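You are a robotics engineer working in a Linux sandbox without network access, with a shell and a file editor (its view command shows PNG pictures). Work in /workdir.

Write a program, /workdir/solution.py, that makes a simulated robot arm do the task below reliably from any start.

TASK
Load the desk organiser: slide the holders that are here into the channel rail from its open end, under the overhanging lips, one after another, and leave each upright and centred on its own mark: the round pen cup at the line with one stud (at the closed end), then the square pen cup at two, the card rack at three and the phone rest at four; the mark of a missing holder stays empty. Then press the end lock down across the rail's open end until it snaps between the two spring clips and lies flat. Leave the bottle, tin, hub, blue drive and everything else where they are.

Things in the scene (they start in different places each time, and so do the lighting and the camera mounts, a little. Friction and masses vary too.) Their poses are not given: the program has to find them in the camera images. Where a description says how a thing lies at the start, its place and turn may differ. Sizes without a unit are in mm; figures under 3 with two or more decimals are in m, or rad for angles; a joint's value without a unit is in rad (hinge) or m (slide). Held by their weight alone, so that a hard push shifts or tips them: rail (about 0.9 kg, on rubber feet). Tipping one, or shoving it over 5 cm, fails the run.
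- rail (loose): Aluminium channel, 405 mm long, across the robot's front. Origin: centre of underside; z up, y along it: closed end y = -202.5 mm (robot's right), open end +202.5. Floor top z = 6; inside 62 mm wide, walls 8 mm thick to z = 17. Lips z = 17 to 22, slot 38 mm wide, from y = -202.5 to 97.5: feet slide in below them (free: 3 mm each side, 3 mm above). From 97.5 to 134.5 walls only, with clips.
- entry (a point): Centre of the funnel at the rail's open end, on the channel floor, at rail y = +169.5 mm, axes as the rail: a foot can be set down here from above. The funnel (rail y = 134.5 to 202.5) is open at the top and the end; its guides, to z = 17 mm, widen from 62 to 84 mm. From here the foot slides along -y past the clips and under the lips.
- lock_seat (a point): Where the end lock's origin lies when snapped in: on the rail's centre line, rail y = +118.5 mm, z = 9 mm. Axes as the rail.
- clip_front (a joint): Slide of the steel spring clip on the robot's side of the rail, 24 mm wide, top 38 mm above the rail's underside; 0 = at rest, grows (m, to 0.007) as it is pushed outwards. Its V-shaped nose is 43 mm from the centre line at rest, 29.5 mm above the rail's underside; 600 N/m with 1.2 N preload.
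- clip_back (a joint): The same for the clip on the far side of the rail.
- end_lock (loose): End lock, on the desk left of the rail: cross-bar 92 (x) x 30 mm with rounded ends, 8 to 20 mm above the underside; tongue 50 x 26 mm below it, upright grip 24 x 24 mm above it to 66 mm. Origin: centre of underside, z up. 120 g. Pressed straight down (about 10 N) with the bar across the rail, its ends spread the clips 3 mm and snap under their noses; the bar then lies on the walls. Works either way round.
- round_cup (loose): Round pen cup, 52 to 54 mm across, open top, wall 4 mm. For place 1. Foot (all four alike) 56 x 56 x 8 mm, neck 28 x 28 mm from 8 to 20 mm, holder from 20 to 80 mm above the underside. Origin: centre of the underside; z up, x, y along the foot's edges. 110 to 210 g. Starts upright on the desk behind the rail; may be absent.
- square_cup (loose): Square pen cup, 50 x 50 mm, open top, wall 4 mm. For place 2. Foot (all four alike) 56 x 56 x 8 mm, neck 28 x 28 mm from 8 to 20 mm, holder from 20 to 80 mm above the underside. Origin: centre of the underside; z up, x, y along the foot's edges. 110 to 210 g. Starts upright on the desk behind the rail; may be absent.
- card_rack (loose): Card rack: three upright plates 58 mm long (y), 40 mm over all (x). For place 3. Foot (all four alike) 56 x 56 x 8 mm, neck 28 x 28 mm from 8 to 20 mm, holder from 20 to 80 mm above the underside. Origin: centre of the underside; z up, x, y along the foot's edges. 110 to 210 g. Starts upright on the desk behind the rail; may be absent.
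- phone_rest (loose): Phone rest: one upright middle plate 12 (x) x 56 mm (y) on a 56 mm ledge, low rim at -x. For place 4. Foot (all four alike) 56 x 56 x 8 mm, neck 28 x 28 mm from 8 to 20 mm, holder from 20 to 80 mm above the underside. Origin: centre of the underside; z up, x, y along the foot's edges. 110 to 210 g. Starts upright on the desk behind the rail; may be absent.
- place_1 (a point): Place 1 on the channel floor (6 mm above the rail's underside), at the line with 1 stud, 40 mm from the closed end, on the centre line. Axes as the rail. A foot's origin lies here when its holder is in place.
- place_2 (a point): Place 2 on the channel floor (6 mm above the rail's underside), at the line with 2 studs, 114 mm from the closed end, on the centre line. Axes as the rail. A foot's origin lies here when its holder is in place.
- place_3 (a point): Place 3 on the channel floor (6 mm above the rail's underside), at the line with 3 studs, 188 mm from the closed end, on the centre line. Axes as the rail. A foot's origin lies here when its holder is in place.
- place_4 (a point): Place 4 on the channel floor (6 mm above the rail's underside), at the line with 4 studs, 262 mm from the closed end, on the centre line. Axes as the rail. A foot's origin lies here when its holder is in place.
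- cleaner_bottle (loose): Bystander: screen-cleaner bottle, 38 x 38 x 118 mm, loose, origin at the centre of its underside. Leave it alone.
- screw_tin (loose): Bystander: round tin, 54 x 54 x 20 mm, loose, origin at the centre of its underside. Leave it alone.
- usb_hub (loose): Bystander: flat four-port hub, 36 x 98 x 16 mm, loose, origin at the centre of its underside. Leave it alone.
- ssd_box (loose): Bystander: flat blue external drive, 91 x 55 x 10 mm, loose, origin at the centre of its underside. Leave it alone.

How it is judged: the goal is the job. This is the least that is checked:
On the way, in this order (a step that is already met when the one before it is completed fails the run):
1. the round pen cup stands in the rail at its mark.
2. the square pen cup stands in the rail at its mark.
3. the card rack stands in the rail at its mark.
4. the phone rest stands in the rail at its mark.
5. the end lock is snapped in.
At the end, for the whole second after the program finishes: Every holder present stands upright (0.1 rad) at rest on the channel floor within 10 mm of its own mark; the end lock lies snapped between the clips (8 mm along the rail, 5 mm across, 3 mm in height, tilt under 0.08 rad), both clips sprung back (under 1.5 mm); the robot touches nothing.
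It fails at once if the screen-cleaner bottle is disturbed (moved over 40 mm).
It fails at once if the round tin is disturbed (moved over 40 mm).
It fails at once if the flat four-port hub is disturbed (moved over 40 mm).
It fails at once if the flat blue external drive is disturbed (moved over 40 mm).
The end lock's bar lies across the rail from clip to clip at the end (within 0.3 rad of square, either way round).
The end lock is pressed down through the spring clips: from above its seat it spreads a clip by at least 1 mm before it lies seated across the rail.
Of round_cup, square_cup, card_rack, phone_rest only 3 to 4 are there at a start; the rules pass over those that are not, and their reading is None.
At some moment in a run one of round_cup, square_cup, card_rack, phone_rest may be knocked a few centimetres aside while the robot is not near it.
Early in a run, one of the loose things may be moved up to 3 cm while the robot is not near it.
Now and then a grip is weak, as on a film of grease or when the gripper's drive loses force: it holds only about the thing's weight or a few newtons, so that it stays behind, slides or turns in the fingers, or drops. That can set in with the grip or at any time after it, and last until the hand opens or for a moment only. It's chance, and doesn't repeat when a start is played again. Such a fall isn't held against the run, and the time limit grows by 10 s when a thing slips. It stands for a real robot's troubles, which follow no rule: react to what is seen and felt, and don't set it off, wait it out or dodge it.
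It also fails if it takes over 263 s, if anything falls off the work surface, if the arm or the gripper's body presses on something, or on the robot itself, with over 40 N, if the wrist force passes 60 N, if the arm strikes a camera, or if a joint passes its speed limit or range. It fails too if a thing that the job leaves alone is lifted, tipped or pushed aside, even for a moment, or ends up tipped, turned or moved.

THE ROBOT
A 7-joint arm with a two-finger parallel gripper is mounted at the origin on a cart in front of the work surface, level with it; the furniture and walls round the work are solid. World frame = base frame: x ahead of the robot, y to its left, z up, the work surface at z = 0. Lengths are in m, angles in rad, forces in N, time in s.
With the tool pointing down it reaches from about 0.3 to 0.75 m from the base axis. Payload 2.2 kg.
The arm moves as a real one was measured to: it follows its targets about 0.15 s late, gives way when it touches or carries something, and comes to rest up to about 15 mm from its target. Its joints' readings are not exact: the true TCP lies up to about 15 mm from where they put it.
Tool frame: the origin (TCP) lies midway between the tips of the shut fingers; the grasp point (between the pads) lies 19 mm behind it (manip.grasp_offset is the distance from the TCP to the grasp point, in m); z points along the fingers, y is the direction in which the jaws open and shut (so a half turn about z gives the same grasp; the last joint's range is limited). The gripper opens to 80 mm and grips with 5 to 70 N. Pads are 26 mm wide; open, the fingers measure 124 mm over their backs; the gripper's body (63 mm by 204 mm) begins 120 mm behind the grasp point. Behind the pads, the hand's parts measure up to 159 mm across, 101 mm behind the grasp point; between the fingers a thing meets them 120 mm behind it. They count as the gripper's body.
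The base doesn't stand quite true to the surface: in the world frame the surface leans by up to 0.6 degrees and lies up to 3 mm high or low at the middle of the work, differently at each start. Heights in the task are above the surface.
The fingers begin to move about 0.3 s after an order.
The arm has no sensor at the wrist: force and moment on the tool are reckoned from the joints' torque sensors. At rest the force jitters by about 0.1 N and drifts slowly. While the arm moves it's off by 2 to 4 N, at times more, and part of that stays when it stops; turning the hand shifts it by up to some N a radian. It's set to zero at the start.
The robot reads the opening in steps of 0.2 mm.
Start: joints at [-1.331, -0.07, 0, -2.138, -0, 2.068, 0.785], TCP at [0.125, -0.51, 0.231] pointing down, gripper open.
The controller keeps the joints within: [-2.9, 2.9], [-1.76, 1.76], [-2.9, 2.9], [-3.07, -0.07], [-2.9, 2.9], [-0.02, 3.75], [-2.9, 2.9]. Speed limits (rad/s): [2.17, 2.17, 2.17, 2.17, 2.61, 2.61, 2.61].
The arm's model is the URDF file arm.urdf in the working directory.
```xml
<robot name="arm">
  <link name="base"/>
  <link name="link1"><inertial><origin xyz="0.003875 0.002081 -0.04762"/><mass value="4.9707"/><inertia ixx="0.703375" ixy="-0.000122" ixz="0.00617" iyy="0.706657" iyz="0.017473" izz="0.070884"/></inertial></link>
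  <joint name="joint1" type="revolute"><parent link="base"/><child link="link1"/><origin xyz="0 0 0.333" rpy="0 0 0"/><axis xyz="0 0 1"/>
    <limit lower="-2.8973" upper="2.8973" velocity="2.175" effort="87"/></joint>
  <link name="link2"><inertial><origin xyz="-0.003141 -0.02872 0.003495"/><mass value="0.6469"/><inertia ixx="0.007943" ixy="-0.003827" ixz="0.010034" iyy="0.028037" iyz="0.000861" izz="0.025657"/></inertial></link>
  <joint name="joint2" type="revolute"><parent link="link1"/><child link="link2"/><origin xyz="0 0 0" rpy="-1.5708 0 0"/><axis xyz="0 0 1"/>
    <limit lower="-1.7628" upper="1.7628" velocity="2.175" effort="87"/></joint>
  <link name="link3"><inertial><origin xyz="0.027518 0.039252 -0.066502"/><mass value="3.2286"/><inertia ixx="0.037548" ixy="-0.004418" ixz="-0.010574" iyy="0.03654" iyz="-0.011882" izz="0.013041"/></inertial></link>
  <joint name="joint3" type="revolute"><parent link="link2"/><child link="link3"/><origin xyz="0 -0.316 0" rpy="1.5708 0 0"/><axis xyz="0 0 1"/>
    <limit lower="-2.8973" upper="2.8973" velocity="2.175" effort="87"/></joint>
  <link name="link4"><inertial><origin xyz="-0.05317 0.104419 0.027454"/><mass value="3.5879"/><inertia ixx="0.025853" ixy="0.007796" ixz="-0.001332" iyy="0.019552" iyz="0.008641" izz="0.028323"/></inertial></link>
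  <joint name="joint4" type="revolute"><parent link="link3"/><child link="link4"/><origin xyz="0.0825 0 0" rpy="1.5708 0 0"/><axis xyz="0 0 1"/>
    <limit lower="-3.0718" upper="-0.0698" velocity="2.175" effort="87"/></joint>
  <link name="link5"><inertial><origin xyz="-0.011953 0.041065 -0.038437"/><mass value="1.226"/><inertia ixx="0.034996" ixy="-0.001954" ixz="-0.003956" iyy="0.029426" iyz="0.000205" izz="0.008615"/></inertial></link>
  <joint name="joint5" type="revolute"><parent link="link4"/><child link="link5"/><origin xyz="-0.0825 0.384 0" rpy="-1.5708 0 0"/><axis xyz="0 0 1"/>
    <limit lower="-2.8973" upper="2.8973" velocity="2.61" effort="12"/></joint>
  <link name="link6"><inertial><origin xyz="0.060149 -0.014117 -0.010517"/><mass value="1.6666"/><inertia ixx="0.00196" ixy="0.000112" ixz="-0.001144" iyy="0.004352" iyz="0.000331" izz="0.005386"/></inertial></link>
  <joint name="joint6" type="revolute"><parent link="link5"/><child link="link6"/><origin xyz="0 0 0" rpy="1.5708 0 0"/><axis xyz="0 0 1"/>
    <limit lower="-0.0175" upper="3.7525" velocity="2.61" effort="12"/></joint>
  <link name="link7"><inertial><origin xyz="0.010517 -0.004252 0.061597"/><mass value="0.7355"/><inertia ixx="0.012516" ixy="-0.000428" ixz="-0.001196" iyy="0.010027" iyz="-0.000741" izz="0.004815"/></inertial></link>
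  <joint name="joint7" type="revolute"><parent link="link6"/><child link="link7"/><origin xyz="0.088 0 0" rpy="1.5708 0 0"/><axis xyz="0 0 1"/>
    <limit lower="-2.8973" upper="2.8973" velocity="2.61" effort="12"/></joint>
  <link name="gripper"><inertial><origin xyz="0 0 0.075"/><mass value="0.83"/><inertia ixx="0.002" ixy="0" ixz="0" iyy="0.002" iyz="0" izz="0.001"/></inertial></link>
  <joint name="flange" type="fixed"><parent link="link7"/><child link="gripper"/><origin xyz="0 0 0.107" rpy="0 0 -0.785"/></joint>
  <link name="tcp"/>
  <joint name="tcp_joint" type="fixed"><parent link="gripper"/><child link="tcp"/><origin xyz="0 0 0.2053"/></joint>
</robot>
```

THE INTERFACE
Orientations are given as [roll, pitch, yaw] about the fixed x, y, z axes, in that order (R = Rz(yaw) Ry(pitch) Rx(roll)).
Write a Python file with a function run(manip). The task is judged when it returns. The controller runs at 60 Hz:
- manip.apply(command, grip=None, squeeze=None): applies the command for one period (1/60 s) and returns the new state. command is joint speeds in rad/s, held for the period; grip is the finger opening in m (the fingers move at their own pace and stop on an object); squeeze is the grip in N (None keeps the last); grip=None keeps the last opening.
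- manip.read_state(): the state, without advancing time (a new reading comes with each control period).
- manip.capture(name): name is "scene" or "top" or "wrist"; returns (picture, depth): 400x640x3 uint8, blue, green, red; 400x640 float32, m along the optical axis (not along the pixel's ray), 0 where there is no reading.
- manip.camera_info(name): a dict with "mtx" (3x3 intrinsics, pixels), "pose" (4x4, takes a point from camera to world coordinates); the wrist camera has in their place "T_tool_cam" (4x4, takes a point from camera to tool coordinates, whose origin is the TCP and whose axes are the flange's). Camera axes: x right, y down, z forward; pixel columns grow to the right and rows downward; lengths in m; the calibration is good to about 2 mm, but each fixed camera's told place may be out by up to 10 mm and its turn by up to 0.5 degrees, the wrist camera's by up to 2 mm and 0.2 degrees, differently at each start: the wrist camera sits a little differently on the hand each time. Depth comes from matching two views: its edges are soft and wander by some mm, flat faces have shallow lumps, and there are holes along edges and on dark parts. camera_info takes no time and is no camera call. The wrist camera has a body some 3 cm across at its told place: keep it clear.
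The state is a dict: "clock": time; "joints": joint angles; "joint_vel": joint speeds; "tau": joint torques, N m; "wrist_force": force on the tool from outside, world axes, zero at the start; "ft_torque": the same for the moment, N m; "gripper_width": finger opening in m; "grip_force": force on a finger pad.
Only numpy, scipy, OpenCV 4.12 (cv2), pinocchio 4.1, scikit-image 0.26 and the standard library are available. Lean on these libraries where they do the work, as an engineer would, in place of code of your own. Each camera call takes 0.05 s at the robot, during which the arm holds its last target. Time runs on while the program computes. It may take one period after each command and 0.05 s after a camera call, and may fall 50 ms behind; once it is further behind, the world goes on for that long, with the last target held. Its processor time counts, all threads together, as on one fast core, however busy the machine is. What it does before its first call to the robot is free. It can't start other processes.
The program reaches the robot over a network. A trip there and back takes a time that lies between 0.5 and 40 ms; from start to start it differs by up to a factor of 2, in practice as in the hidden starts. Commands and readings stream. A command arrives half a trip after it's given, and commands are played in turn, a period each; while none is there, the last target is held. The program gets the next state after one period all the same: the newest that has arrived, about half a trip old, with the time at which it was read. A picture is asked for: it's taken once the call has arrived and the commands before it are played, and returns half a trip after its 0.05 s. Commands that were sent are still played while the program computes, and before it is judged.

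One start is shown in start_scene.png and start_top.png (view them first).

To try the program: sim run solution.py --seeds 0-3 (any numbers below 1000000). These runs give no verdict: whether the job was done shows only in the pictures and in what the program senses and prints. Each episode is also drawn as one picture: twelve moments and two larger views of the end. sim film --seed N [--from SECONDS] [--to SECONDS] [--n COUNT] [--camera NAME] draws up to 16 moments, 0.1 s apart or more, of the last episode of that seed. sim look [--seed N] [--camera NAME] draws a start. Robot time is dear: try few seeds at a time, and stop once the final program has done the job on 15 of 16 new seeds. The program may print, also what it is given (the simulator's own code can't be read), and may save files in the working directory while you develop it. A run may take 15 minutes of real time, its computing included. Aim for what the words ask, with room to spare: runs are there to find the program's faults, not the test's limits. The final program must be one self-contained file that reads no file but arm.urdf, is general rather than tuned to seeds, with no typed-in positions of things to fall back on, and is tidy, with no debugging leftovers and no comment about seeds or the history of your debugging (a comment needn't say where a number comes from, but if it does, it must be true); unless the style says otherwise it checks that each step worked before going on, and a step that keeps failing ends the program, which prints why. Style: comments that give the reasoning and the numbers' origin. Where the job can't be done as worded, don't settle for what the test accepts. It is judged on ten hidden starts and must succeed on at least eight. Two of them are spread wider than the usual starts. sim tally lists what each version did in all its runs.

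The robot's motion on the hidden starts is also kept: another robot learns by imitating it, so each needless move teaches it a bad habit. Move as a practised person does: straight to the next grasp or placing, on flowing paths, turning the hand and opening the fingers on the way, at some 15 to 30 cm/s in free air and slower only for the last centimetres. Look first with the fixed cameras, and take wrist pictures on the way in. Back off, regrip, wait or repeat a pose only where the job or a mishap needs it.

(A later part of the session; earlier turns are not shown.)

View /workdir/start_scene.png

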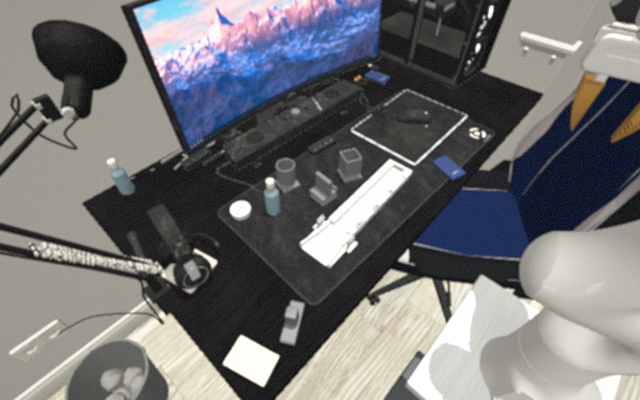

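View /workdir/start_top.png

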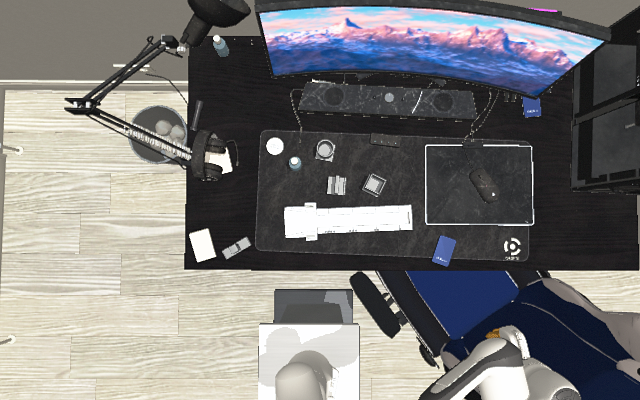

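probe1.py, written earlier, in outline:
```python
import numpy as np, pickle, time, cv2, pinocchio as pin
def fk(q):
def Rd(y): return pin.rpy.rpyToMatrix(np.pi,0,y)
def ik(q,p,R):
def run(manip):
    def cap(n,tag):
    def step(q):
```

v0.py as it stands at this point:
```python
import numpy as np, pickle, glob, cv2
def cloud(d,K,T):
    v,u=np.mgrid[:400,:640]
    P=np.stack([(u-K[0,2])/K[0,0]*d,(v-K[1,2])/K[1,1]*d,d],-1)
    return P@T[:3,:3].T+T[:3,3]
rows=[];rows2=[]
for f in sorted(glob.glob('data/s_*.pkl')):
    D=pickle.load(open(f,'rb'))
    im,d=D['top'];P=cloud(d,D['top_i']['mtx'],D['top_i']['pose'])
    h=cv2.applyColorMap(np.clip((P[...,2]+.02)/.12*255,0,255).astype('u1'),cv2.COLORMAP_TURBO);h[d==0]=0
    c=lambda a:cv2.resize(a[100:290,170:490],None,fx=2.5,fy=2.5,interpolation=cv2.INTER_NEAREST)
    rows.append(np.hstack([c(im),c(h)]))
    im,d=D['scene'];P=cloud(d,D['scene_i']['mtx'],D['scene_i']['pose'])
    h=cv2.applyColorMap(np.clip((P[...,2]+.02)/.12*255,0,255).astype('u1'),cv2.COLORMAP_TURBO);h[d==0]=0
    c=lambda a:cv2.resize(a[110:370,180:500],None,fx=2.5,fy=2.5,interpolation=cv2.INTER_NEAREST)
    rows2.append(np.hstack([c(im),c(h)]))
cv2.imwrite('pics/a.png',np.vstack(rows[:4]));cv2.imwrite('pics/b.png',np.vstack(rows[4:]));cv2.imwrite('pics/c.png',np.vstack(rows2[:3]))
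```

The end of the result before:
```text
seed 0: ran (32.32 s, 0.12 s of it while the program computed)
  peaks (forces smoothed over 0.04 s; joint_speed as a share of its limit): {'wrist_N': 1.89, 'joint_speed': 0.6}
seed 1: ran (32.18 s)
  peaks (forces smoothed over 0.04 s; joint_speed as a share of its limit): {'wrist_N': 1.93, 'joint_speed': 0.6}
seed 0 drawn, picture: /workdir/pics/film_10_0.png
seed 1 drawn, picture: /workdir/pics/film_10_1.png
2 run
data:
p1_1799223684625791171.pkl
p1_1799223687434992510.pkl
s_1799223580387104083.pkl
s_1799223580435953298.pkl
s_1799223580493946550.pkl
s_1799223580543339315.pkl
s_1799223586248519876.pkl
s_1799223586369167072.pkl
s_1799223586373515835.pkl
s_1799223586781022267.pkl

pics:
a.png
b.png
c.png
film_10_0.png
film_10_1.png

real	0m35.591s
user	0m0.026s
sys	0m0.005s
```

```bash
cd /workdir; python3 -c "import matplotlib" ; cat > plot.py <<'E'
import numpy as np, cv2
def plot(fn,panels,W=1600,H=260):
    out=[]
    for name,t,Y in panels:
        Y=np.asarray(Y,float).reshape(len(t),-1);t=np.asarray(t);im=np.full((H,W,3),255,'u1')
        lo,hi=np.nanmin(Y),np.nanmax(Y);hi+=1e-9
        st=10**np.floor(np.log10((hi-lo)/2));
        if (hi-lo)/st>10: st*=2
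        for v in np.arange(np.ceil(lo/st)*st,hi,st):
            r=int(H-10-(v-lo)/(hi-lo)*(H-20));cv2.line(im,(0,r),(W,r),(220,220,220));cv2.putText(im,'%.4g'%round(v,8),(0,r),0,.4,(0,0,0))
        X=50+(t-t[0])/(t[-1]-t[0])*(W-60)
        for v in np.arange(np.ceil(t[0]),t[-1],max(1,int((t[-1]-t[0])/35))):
            c=int(50+(v-t[0])/(t[-1]-t[0])*(W-60));cv2.line(im,(c,0),(c,H),(230,230,230));cv2.putText(im,'%d'%v,(c,H-2),0,.4,(0,0,0))
        for k in range(Y.shape[1]):
            c=[(0,0,255),(0,160,0),(255,0,0),(0,0,0),(200,0,200),(0,180,220),(200,200,0)][k]
            cv2.polylines(im,[np.c_[X,H-10-(Y[:,k]-lo)/(hi-lo)*(H-20)].astype(np.int32)],False,c)
        cv2.putText(im,name,(60,15),0,.5,(0,0,0));out.append(im)
    cv2.imwrite(fn,np.vstack(out))
E
cat > v2.py <<'E'
import numpy as np,pickle,glob,cv2,pinocchio as pin
from probe1 import fk
from plot import plot
log,pics=pickle.load(open(sorted(glob.glob('data/p1_*'))[0],'rb'))
t=np.array([s['clock'] for q,s in log]);qt=np.array([q for q,s in log]);q=np.array([s['joints'] for q,s in log])
pt=np.array([fk(a)[:3,3] for a in qt]);p=np.array([fk(a)[:3,3] for a in q])
qd=np.array([np.interp(t-.15,t,qt[:,j]) for j in range(7)]).T;pd=np.array([fk(a)[:3,3] for a in qd])
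plot('pics/a.png',[('p',t,p),('p-p(delayed target) mm',t,(p-pd)*1e3),('q-qd',t,q-qd),('F',t,[s['wrist_force'] for _,s in log]),('T',t,[s['ft_torque'] for _,s in log]),('qt',t,qt)])
for c in pics:
    print(c['n'],c['tag'],c['s0']['clock'],c['s1']['clock'],log[min(c['k'],len(log)-1)][1]['clock'],np.round((c['s1']['joints']-qt[c['k']-1])*1e3,1))
w=[c for c in pics if c['n']=='wrist']
sel=[w[i] for i in (0,1,2,3,4,5,6,8,16,17)]
cv2.imwrite('pics/b.png',np.vstack([np.hstack([a['im'] for a in sel[i:i+2]]) for i in range(0,10,2)]))
from v0 import cloud
def hm(c):
    P=cloud(c['d'],c['i']['mtx'],fk(c['s1']['joints'])@c['i']['T_tool_cam'])
    h=cv2.applyColorMap(np.clip((P[...,2]+.02)/.12*255,0,255).astype('u1'),cv2.COLORMAP_TURBO);h[c['d']==0]=0;return h
cv2.imwrite('pics/c.png',np.vstack([np.hstack([hm(a) for a in sel[i:i+2]]) for i in range(0,10,2)]))
E
sed -i 's/^rows=\[\];rows2=\[\]/if __name__!="__main__": glob=type("g",(),{"glob":staticmethod(lambda s:[])})\nrows=[];rows2=[]/; s/^cv2.imwrite/if rows: cv2.imwrite/' v0.py; python3 v2.py
```

View /workdir/pics/a.png

View /workdir/pics/b.png

View /workdir/pics/c.png

```text
top  0.0 0.0583 0.1417 [-1584.2    44.3    43.2   244.7     6.5  -202.4  -714.5]
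scene  0.0583 0.125 0.1417 [-1584.2    44.3    43.2   244.7     6.5  -202.4  -714.5]
wrist a 3.325 3.3917 3.4083 [-19.9 -12.2  20.5 -15.7  10.5   5.8  13.4]
wrist b 5.5917 5.65 5.6667 [-18.5 -13.1  19.5 -20.9  12.1  15.7  12.7]
wrist c 7.85 7.9167 7.9333 [-19.4  12.7  20.5  10.2   8.5  -0.9  13.7]
wrist d 10.1167 10.1833 10.2 [-20.9  18.9  19.5  22.5 -14.  -27.1  -8.3]
wrist e 11.8833 11.9417 11.9583 [-22.    3.1  19.6   6.4  -6.7 -20.3 -11.4]
wrist f 14.6417 14.7083 14.725 [ 20.5  22.1 -18.2  24.1  -9.4 -25.1  22.1]
wrist g 17.4083 17.475 17.4917 [ 20.6 -12.7 -18.  -11.7 -12.3  -0.3  23.7]
wrist mvh 18.225 18.2833 18.3 [-21.4  18.7  -9.6  23.   -5.7 -11.5 -43. ]
wrist mvh 18.7833 18.85 18.8667 [-40.8  27.1   3.5  27.8  -4.1 -20.3 -57.4]
wrist mvh 19.35 19.4083 19.425 [-44.1  -5.8  16.4  -8.3   1.1 -11.  -50.3]
wrist h 20.8583 20.925 20.9417 [-21.8 -12.6  19.6 -11.8  -1.8   0.2 -13.7]
wrist i 21.925 21.9917 22.0083 [-21.8 -12.7  19.7 -12.7  -4.1   2.8 -10.1]
wrist i 22.9917 23.05 23.0667 [-21.7 -12.6  19.7 -13.4  -5.6   5.5  -7.2]
wrist i 24.05 24.1167 24.1333 [-21.7   1.5  19.4   3.   -6.6   0.2 -10.2]
wrist i 25.1167 25.1833 25.2 [-22.    8.   19.7   1.7  -7.2   7.9  -9.8]
wrist i 26.1833 26.2417 26.2583 [-22.   -4.9  19.6   0.7  -7.4  -7.6  -9.6]
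wrist j 28.4417 28.5083 28.525 [-20.3  -9.   18.5 -18.3  -6.1  28.  -12.1]
wrist k 30.7083 30.775 30.7083 [ 18.8  21.7 -18.9  20.6  -1.4 -17.1 -12.7]
top  30.775 30.8333 30.7083 [ 18.8  21.7 -18.9  20.6  -1.4 -17.1 -12.7]
scene  30.8333 30.9 30.7083 [ 18.8  21.7 -18.9  20.6  -1.4 -17.1 -12.7]
Traceback (most recent call last):
  File "<string>", line 1, in <module>
    import matplotlib
ModuleNotFoundError: No module named 'matplotlib'
```

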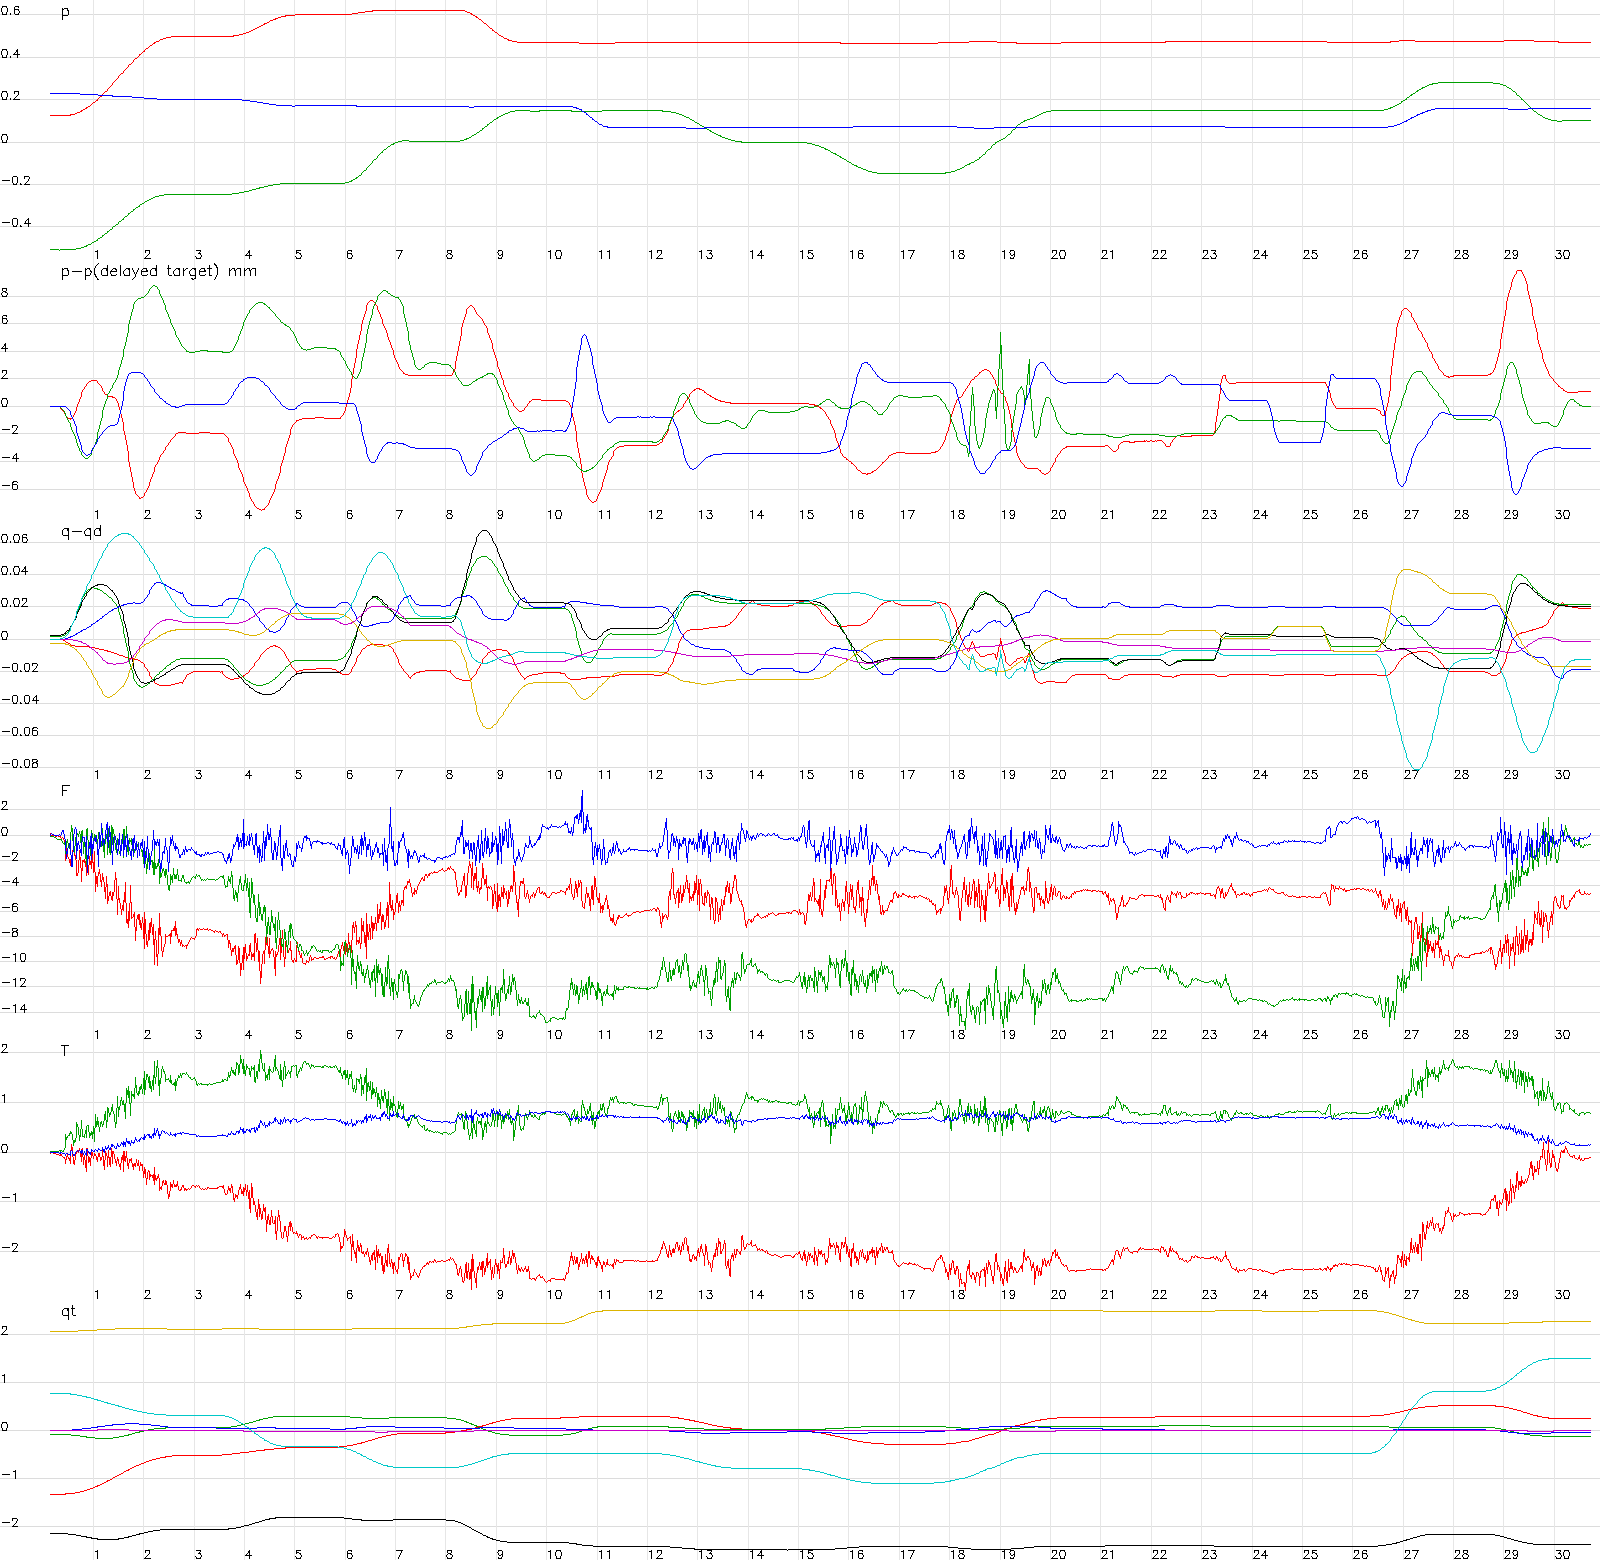

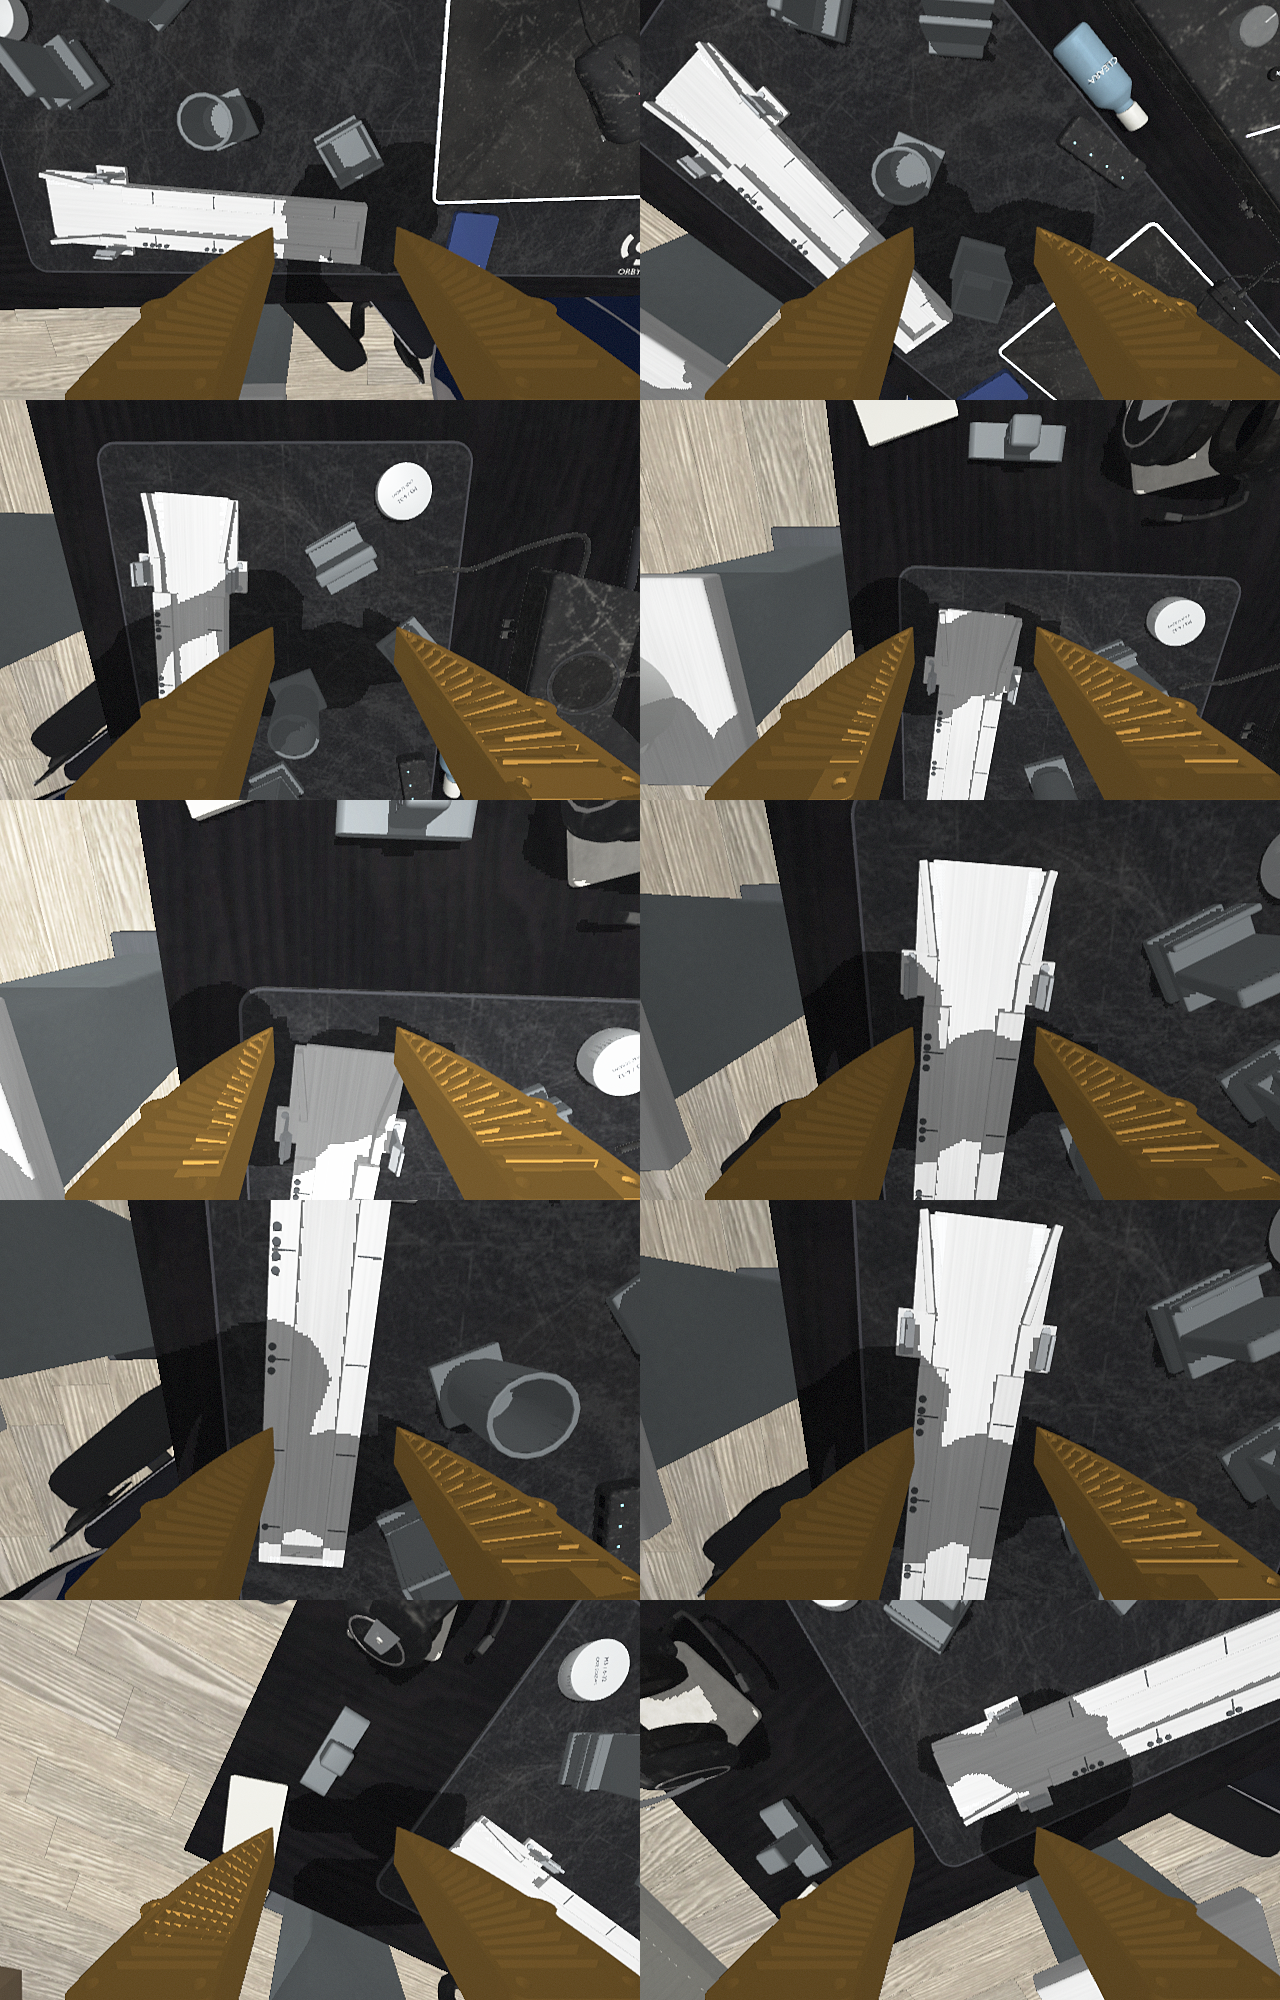

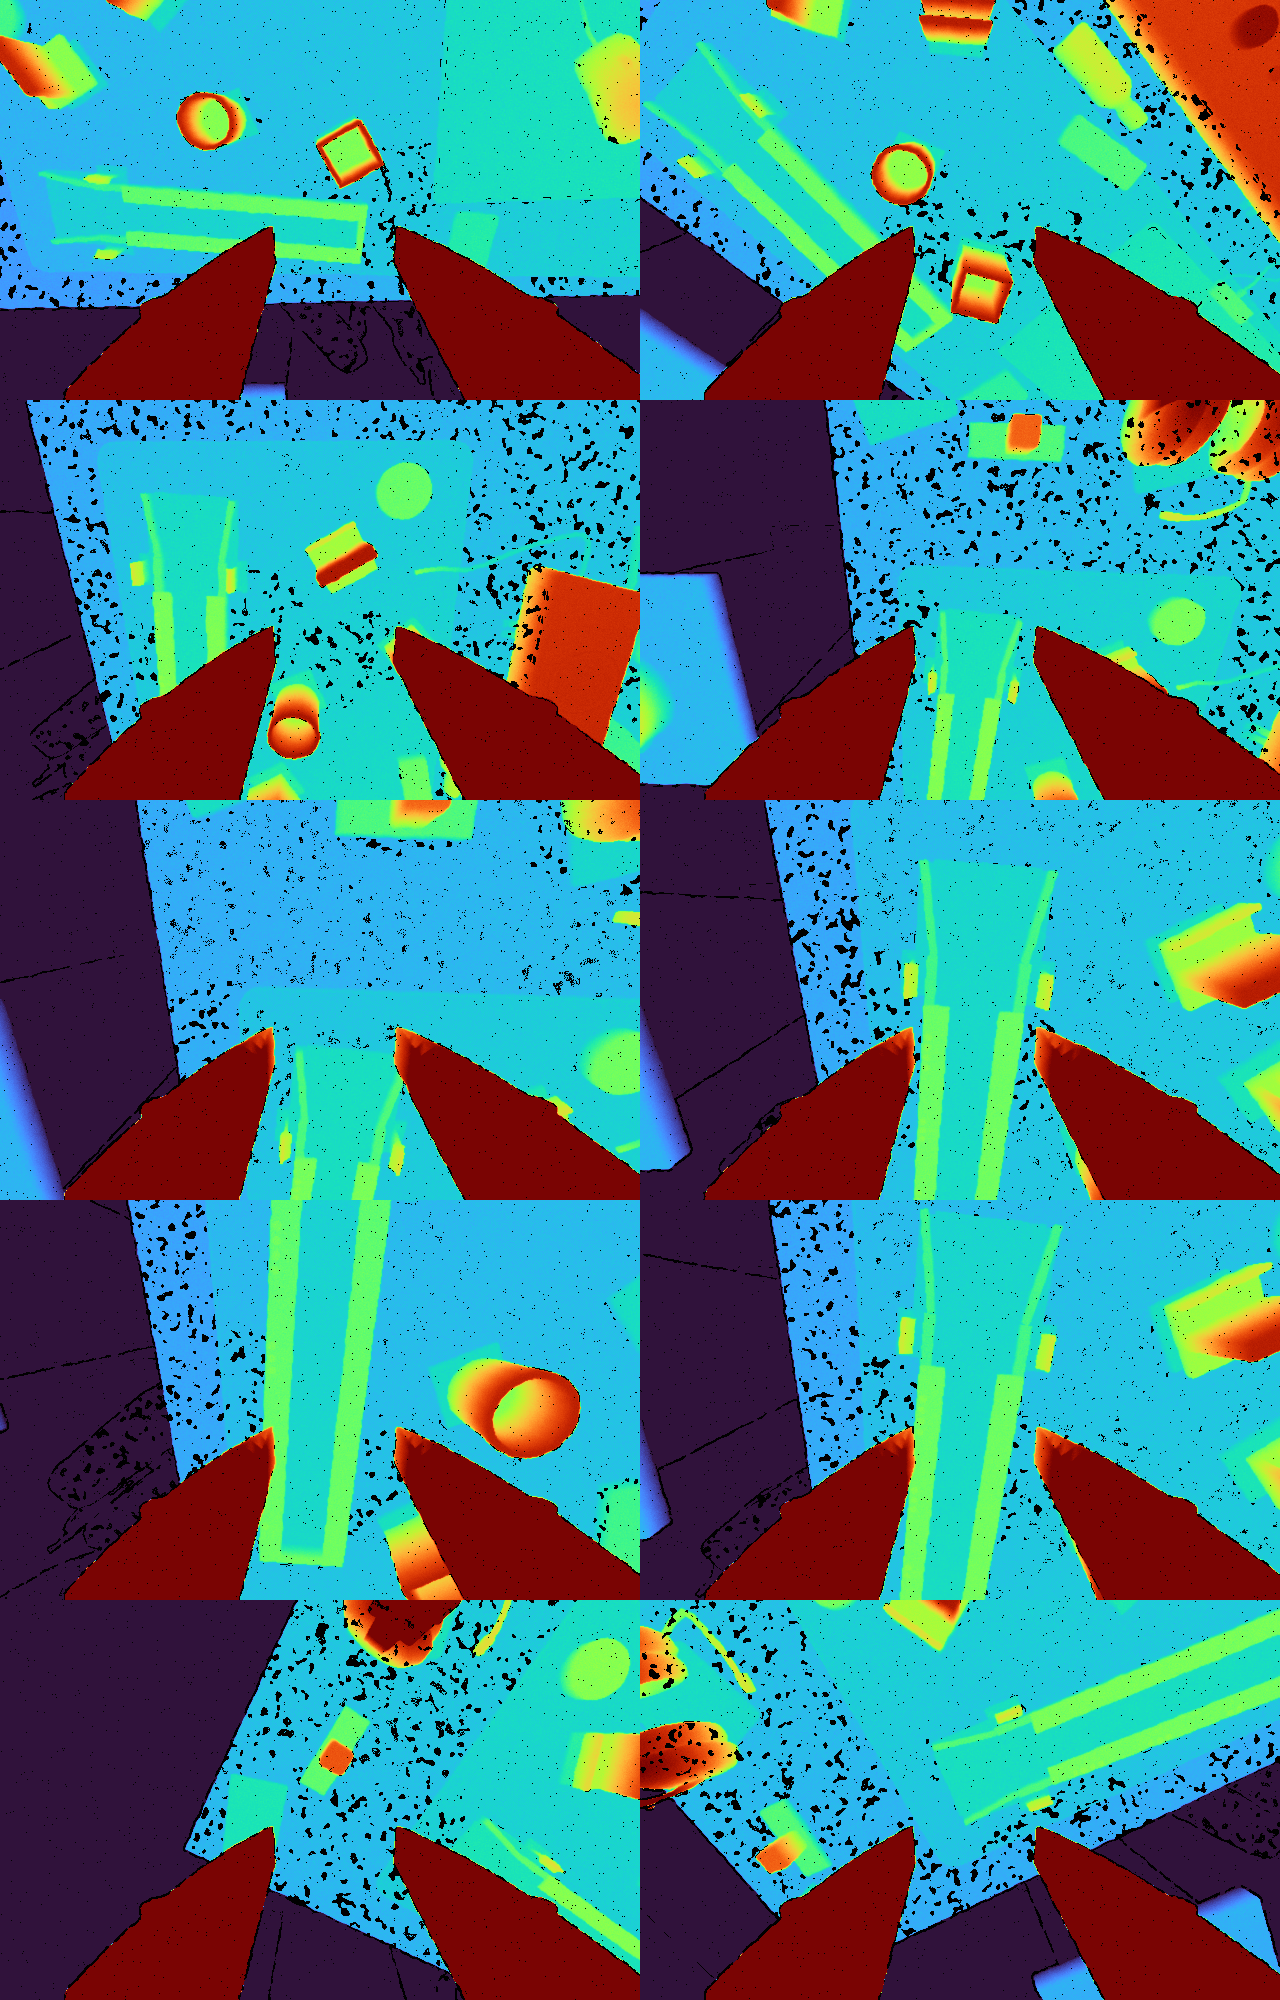

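```bash
cd /workdir; cat > id.py <<'E'
import numpy as np,pickle,glob,cv2,pinocchio as pin
from probe1 import fk,M,D,F
from plot import plot
from scipy.signal import savgol_filter
from scipy.optimize import least_squares
np.set_printoptions(precision=3,suppress=True,linewidth=150)
for f in sorted(glob.glob('data/p1_*')):
  log,pics=pickle.load(open(f,'rb'))
  t=np.array([s['clock'] for q,s in log]);qt=np.array([q for q,s in log]);q=np.array([s['joints'] for q,s in log]);v=np.array([s['joint_vel'] for q,s in log])
  v=savgol_filter(v,7,2,axis=0);a=np.gradient(v,t,axis=0)
  Js=np.array([pin.computeFrameJacobian(M,D,x,F,pin.LOCAL_WORLD_ALIGNED) for x in q])
  dyn=np.array([pin.rnea(M,D,x,y,z).copy()-pin.computeGeneralizedGravity(M,D,x) for x,y,z in zip(q,v,a)])
  def res(x,full=False):
    Kq,Dq,fr=x[:7],x[7:14],x[14:21];kx,kr,dx,dr,dl,off,arm=x[21:28]
    e=np.array([np.interp(t-dl,t,qt[:,j]) for j in range(7)]).T-q
    J=Js.copy();r=np.array([0,0,off]);J[:,:3]+=np.cross(J[:,3:].transpose(0,2,1),r).transpose(0,2,1)
    K=np.einsum('nij,i,nik->njk',J,[kx]*3+[kr]*3,J)+np.diag(Kq)
    Dm=np.einsum('nij,i,nik->njk',J,[dx]*3+[dr]*3,J)+np.diag(Dq)
    tau=np.einsum('njk,nk->nj',K,e)-np.einsum('njk,nk->nj',Dm,v)-dyn-arm*a
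    if full: return tau
    return ((tau-fr*np.sign(v))*(abs(v)>.02)).ravel()
  x0=np.r_[40,30,50,25,35,25,10,4,6,5,5,3,2,1,[.5]*7,750,15,37,2,.02,.2,.1]
  free=np.arange(1,28)
  def g(y): x=x0.copy();x[free]=y;return np.r_[res(x),(x-x0)[:14]/x0[:14]*1]
  r=least_squares(g,x0[free],x_scale=x0[free]);x=x0.copy();x[free]=r.x
  print(x[:7],x[7:14],x[14:21],x[21:],np.sqrt(np.mean(r.fun**2)),sep='\n')
  tau=res(x,True)
plot('pics/a.png',[('j%d'%j,t,np.c_[tau[:,j],np.clip(v[:,j]*10,-2,2)]) for j in range(7)])
E
python3 id.py
```

View /workdir/pics/a.png

```text
[40.     4.703 41.319 23.748 34.211 16.79   4.49 ]
[5.773 2.904 4.342 5.601 3.006 1.615 0.608]
[0.973 0.839 0.737 0.573 0.848 0.557 0.238]
[534.399  10.64   31.962   1.543   0.057   0.213  -0.003]
0.12263911880511227
[40.     4.812 40.915 23.598 34.202 16.686  4.487]
[5.772 2.909 4.239 5.576 3.002 1.605 0.606]
[0.971 0.84  0.737 0.567 0.848 0.556 0.238]
[532.561  10.682  31.897   1.551   0.057   0.213  -0.004]
0.12313283894923732
```

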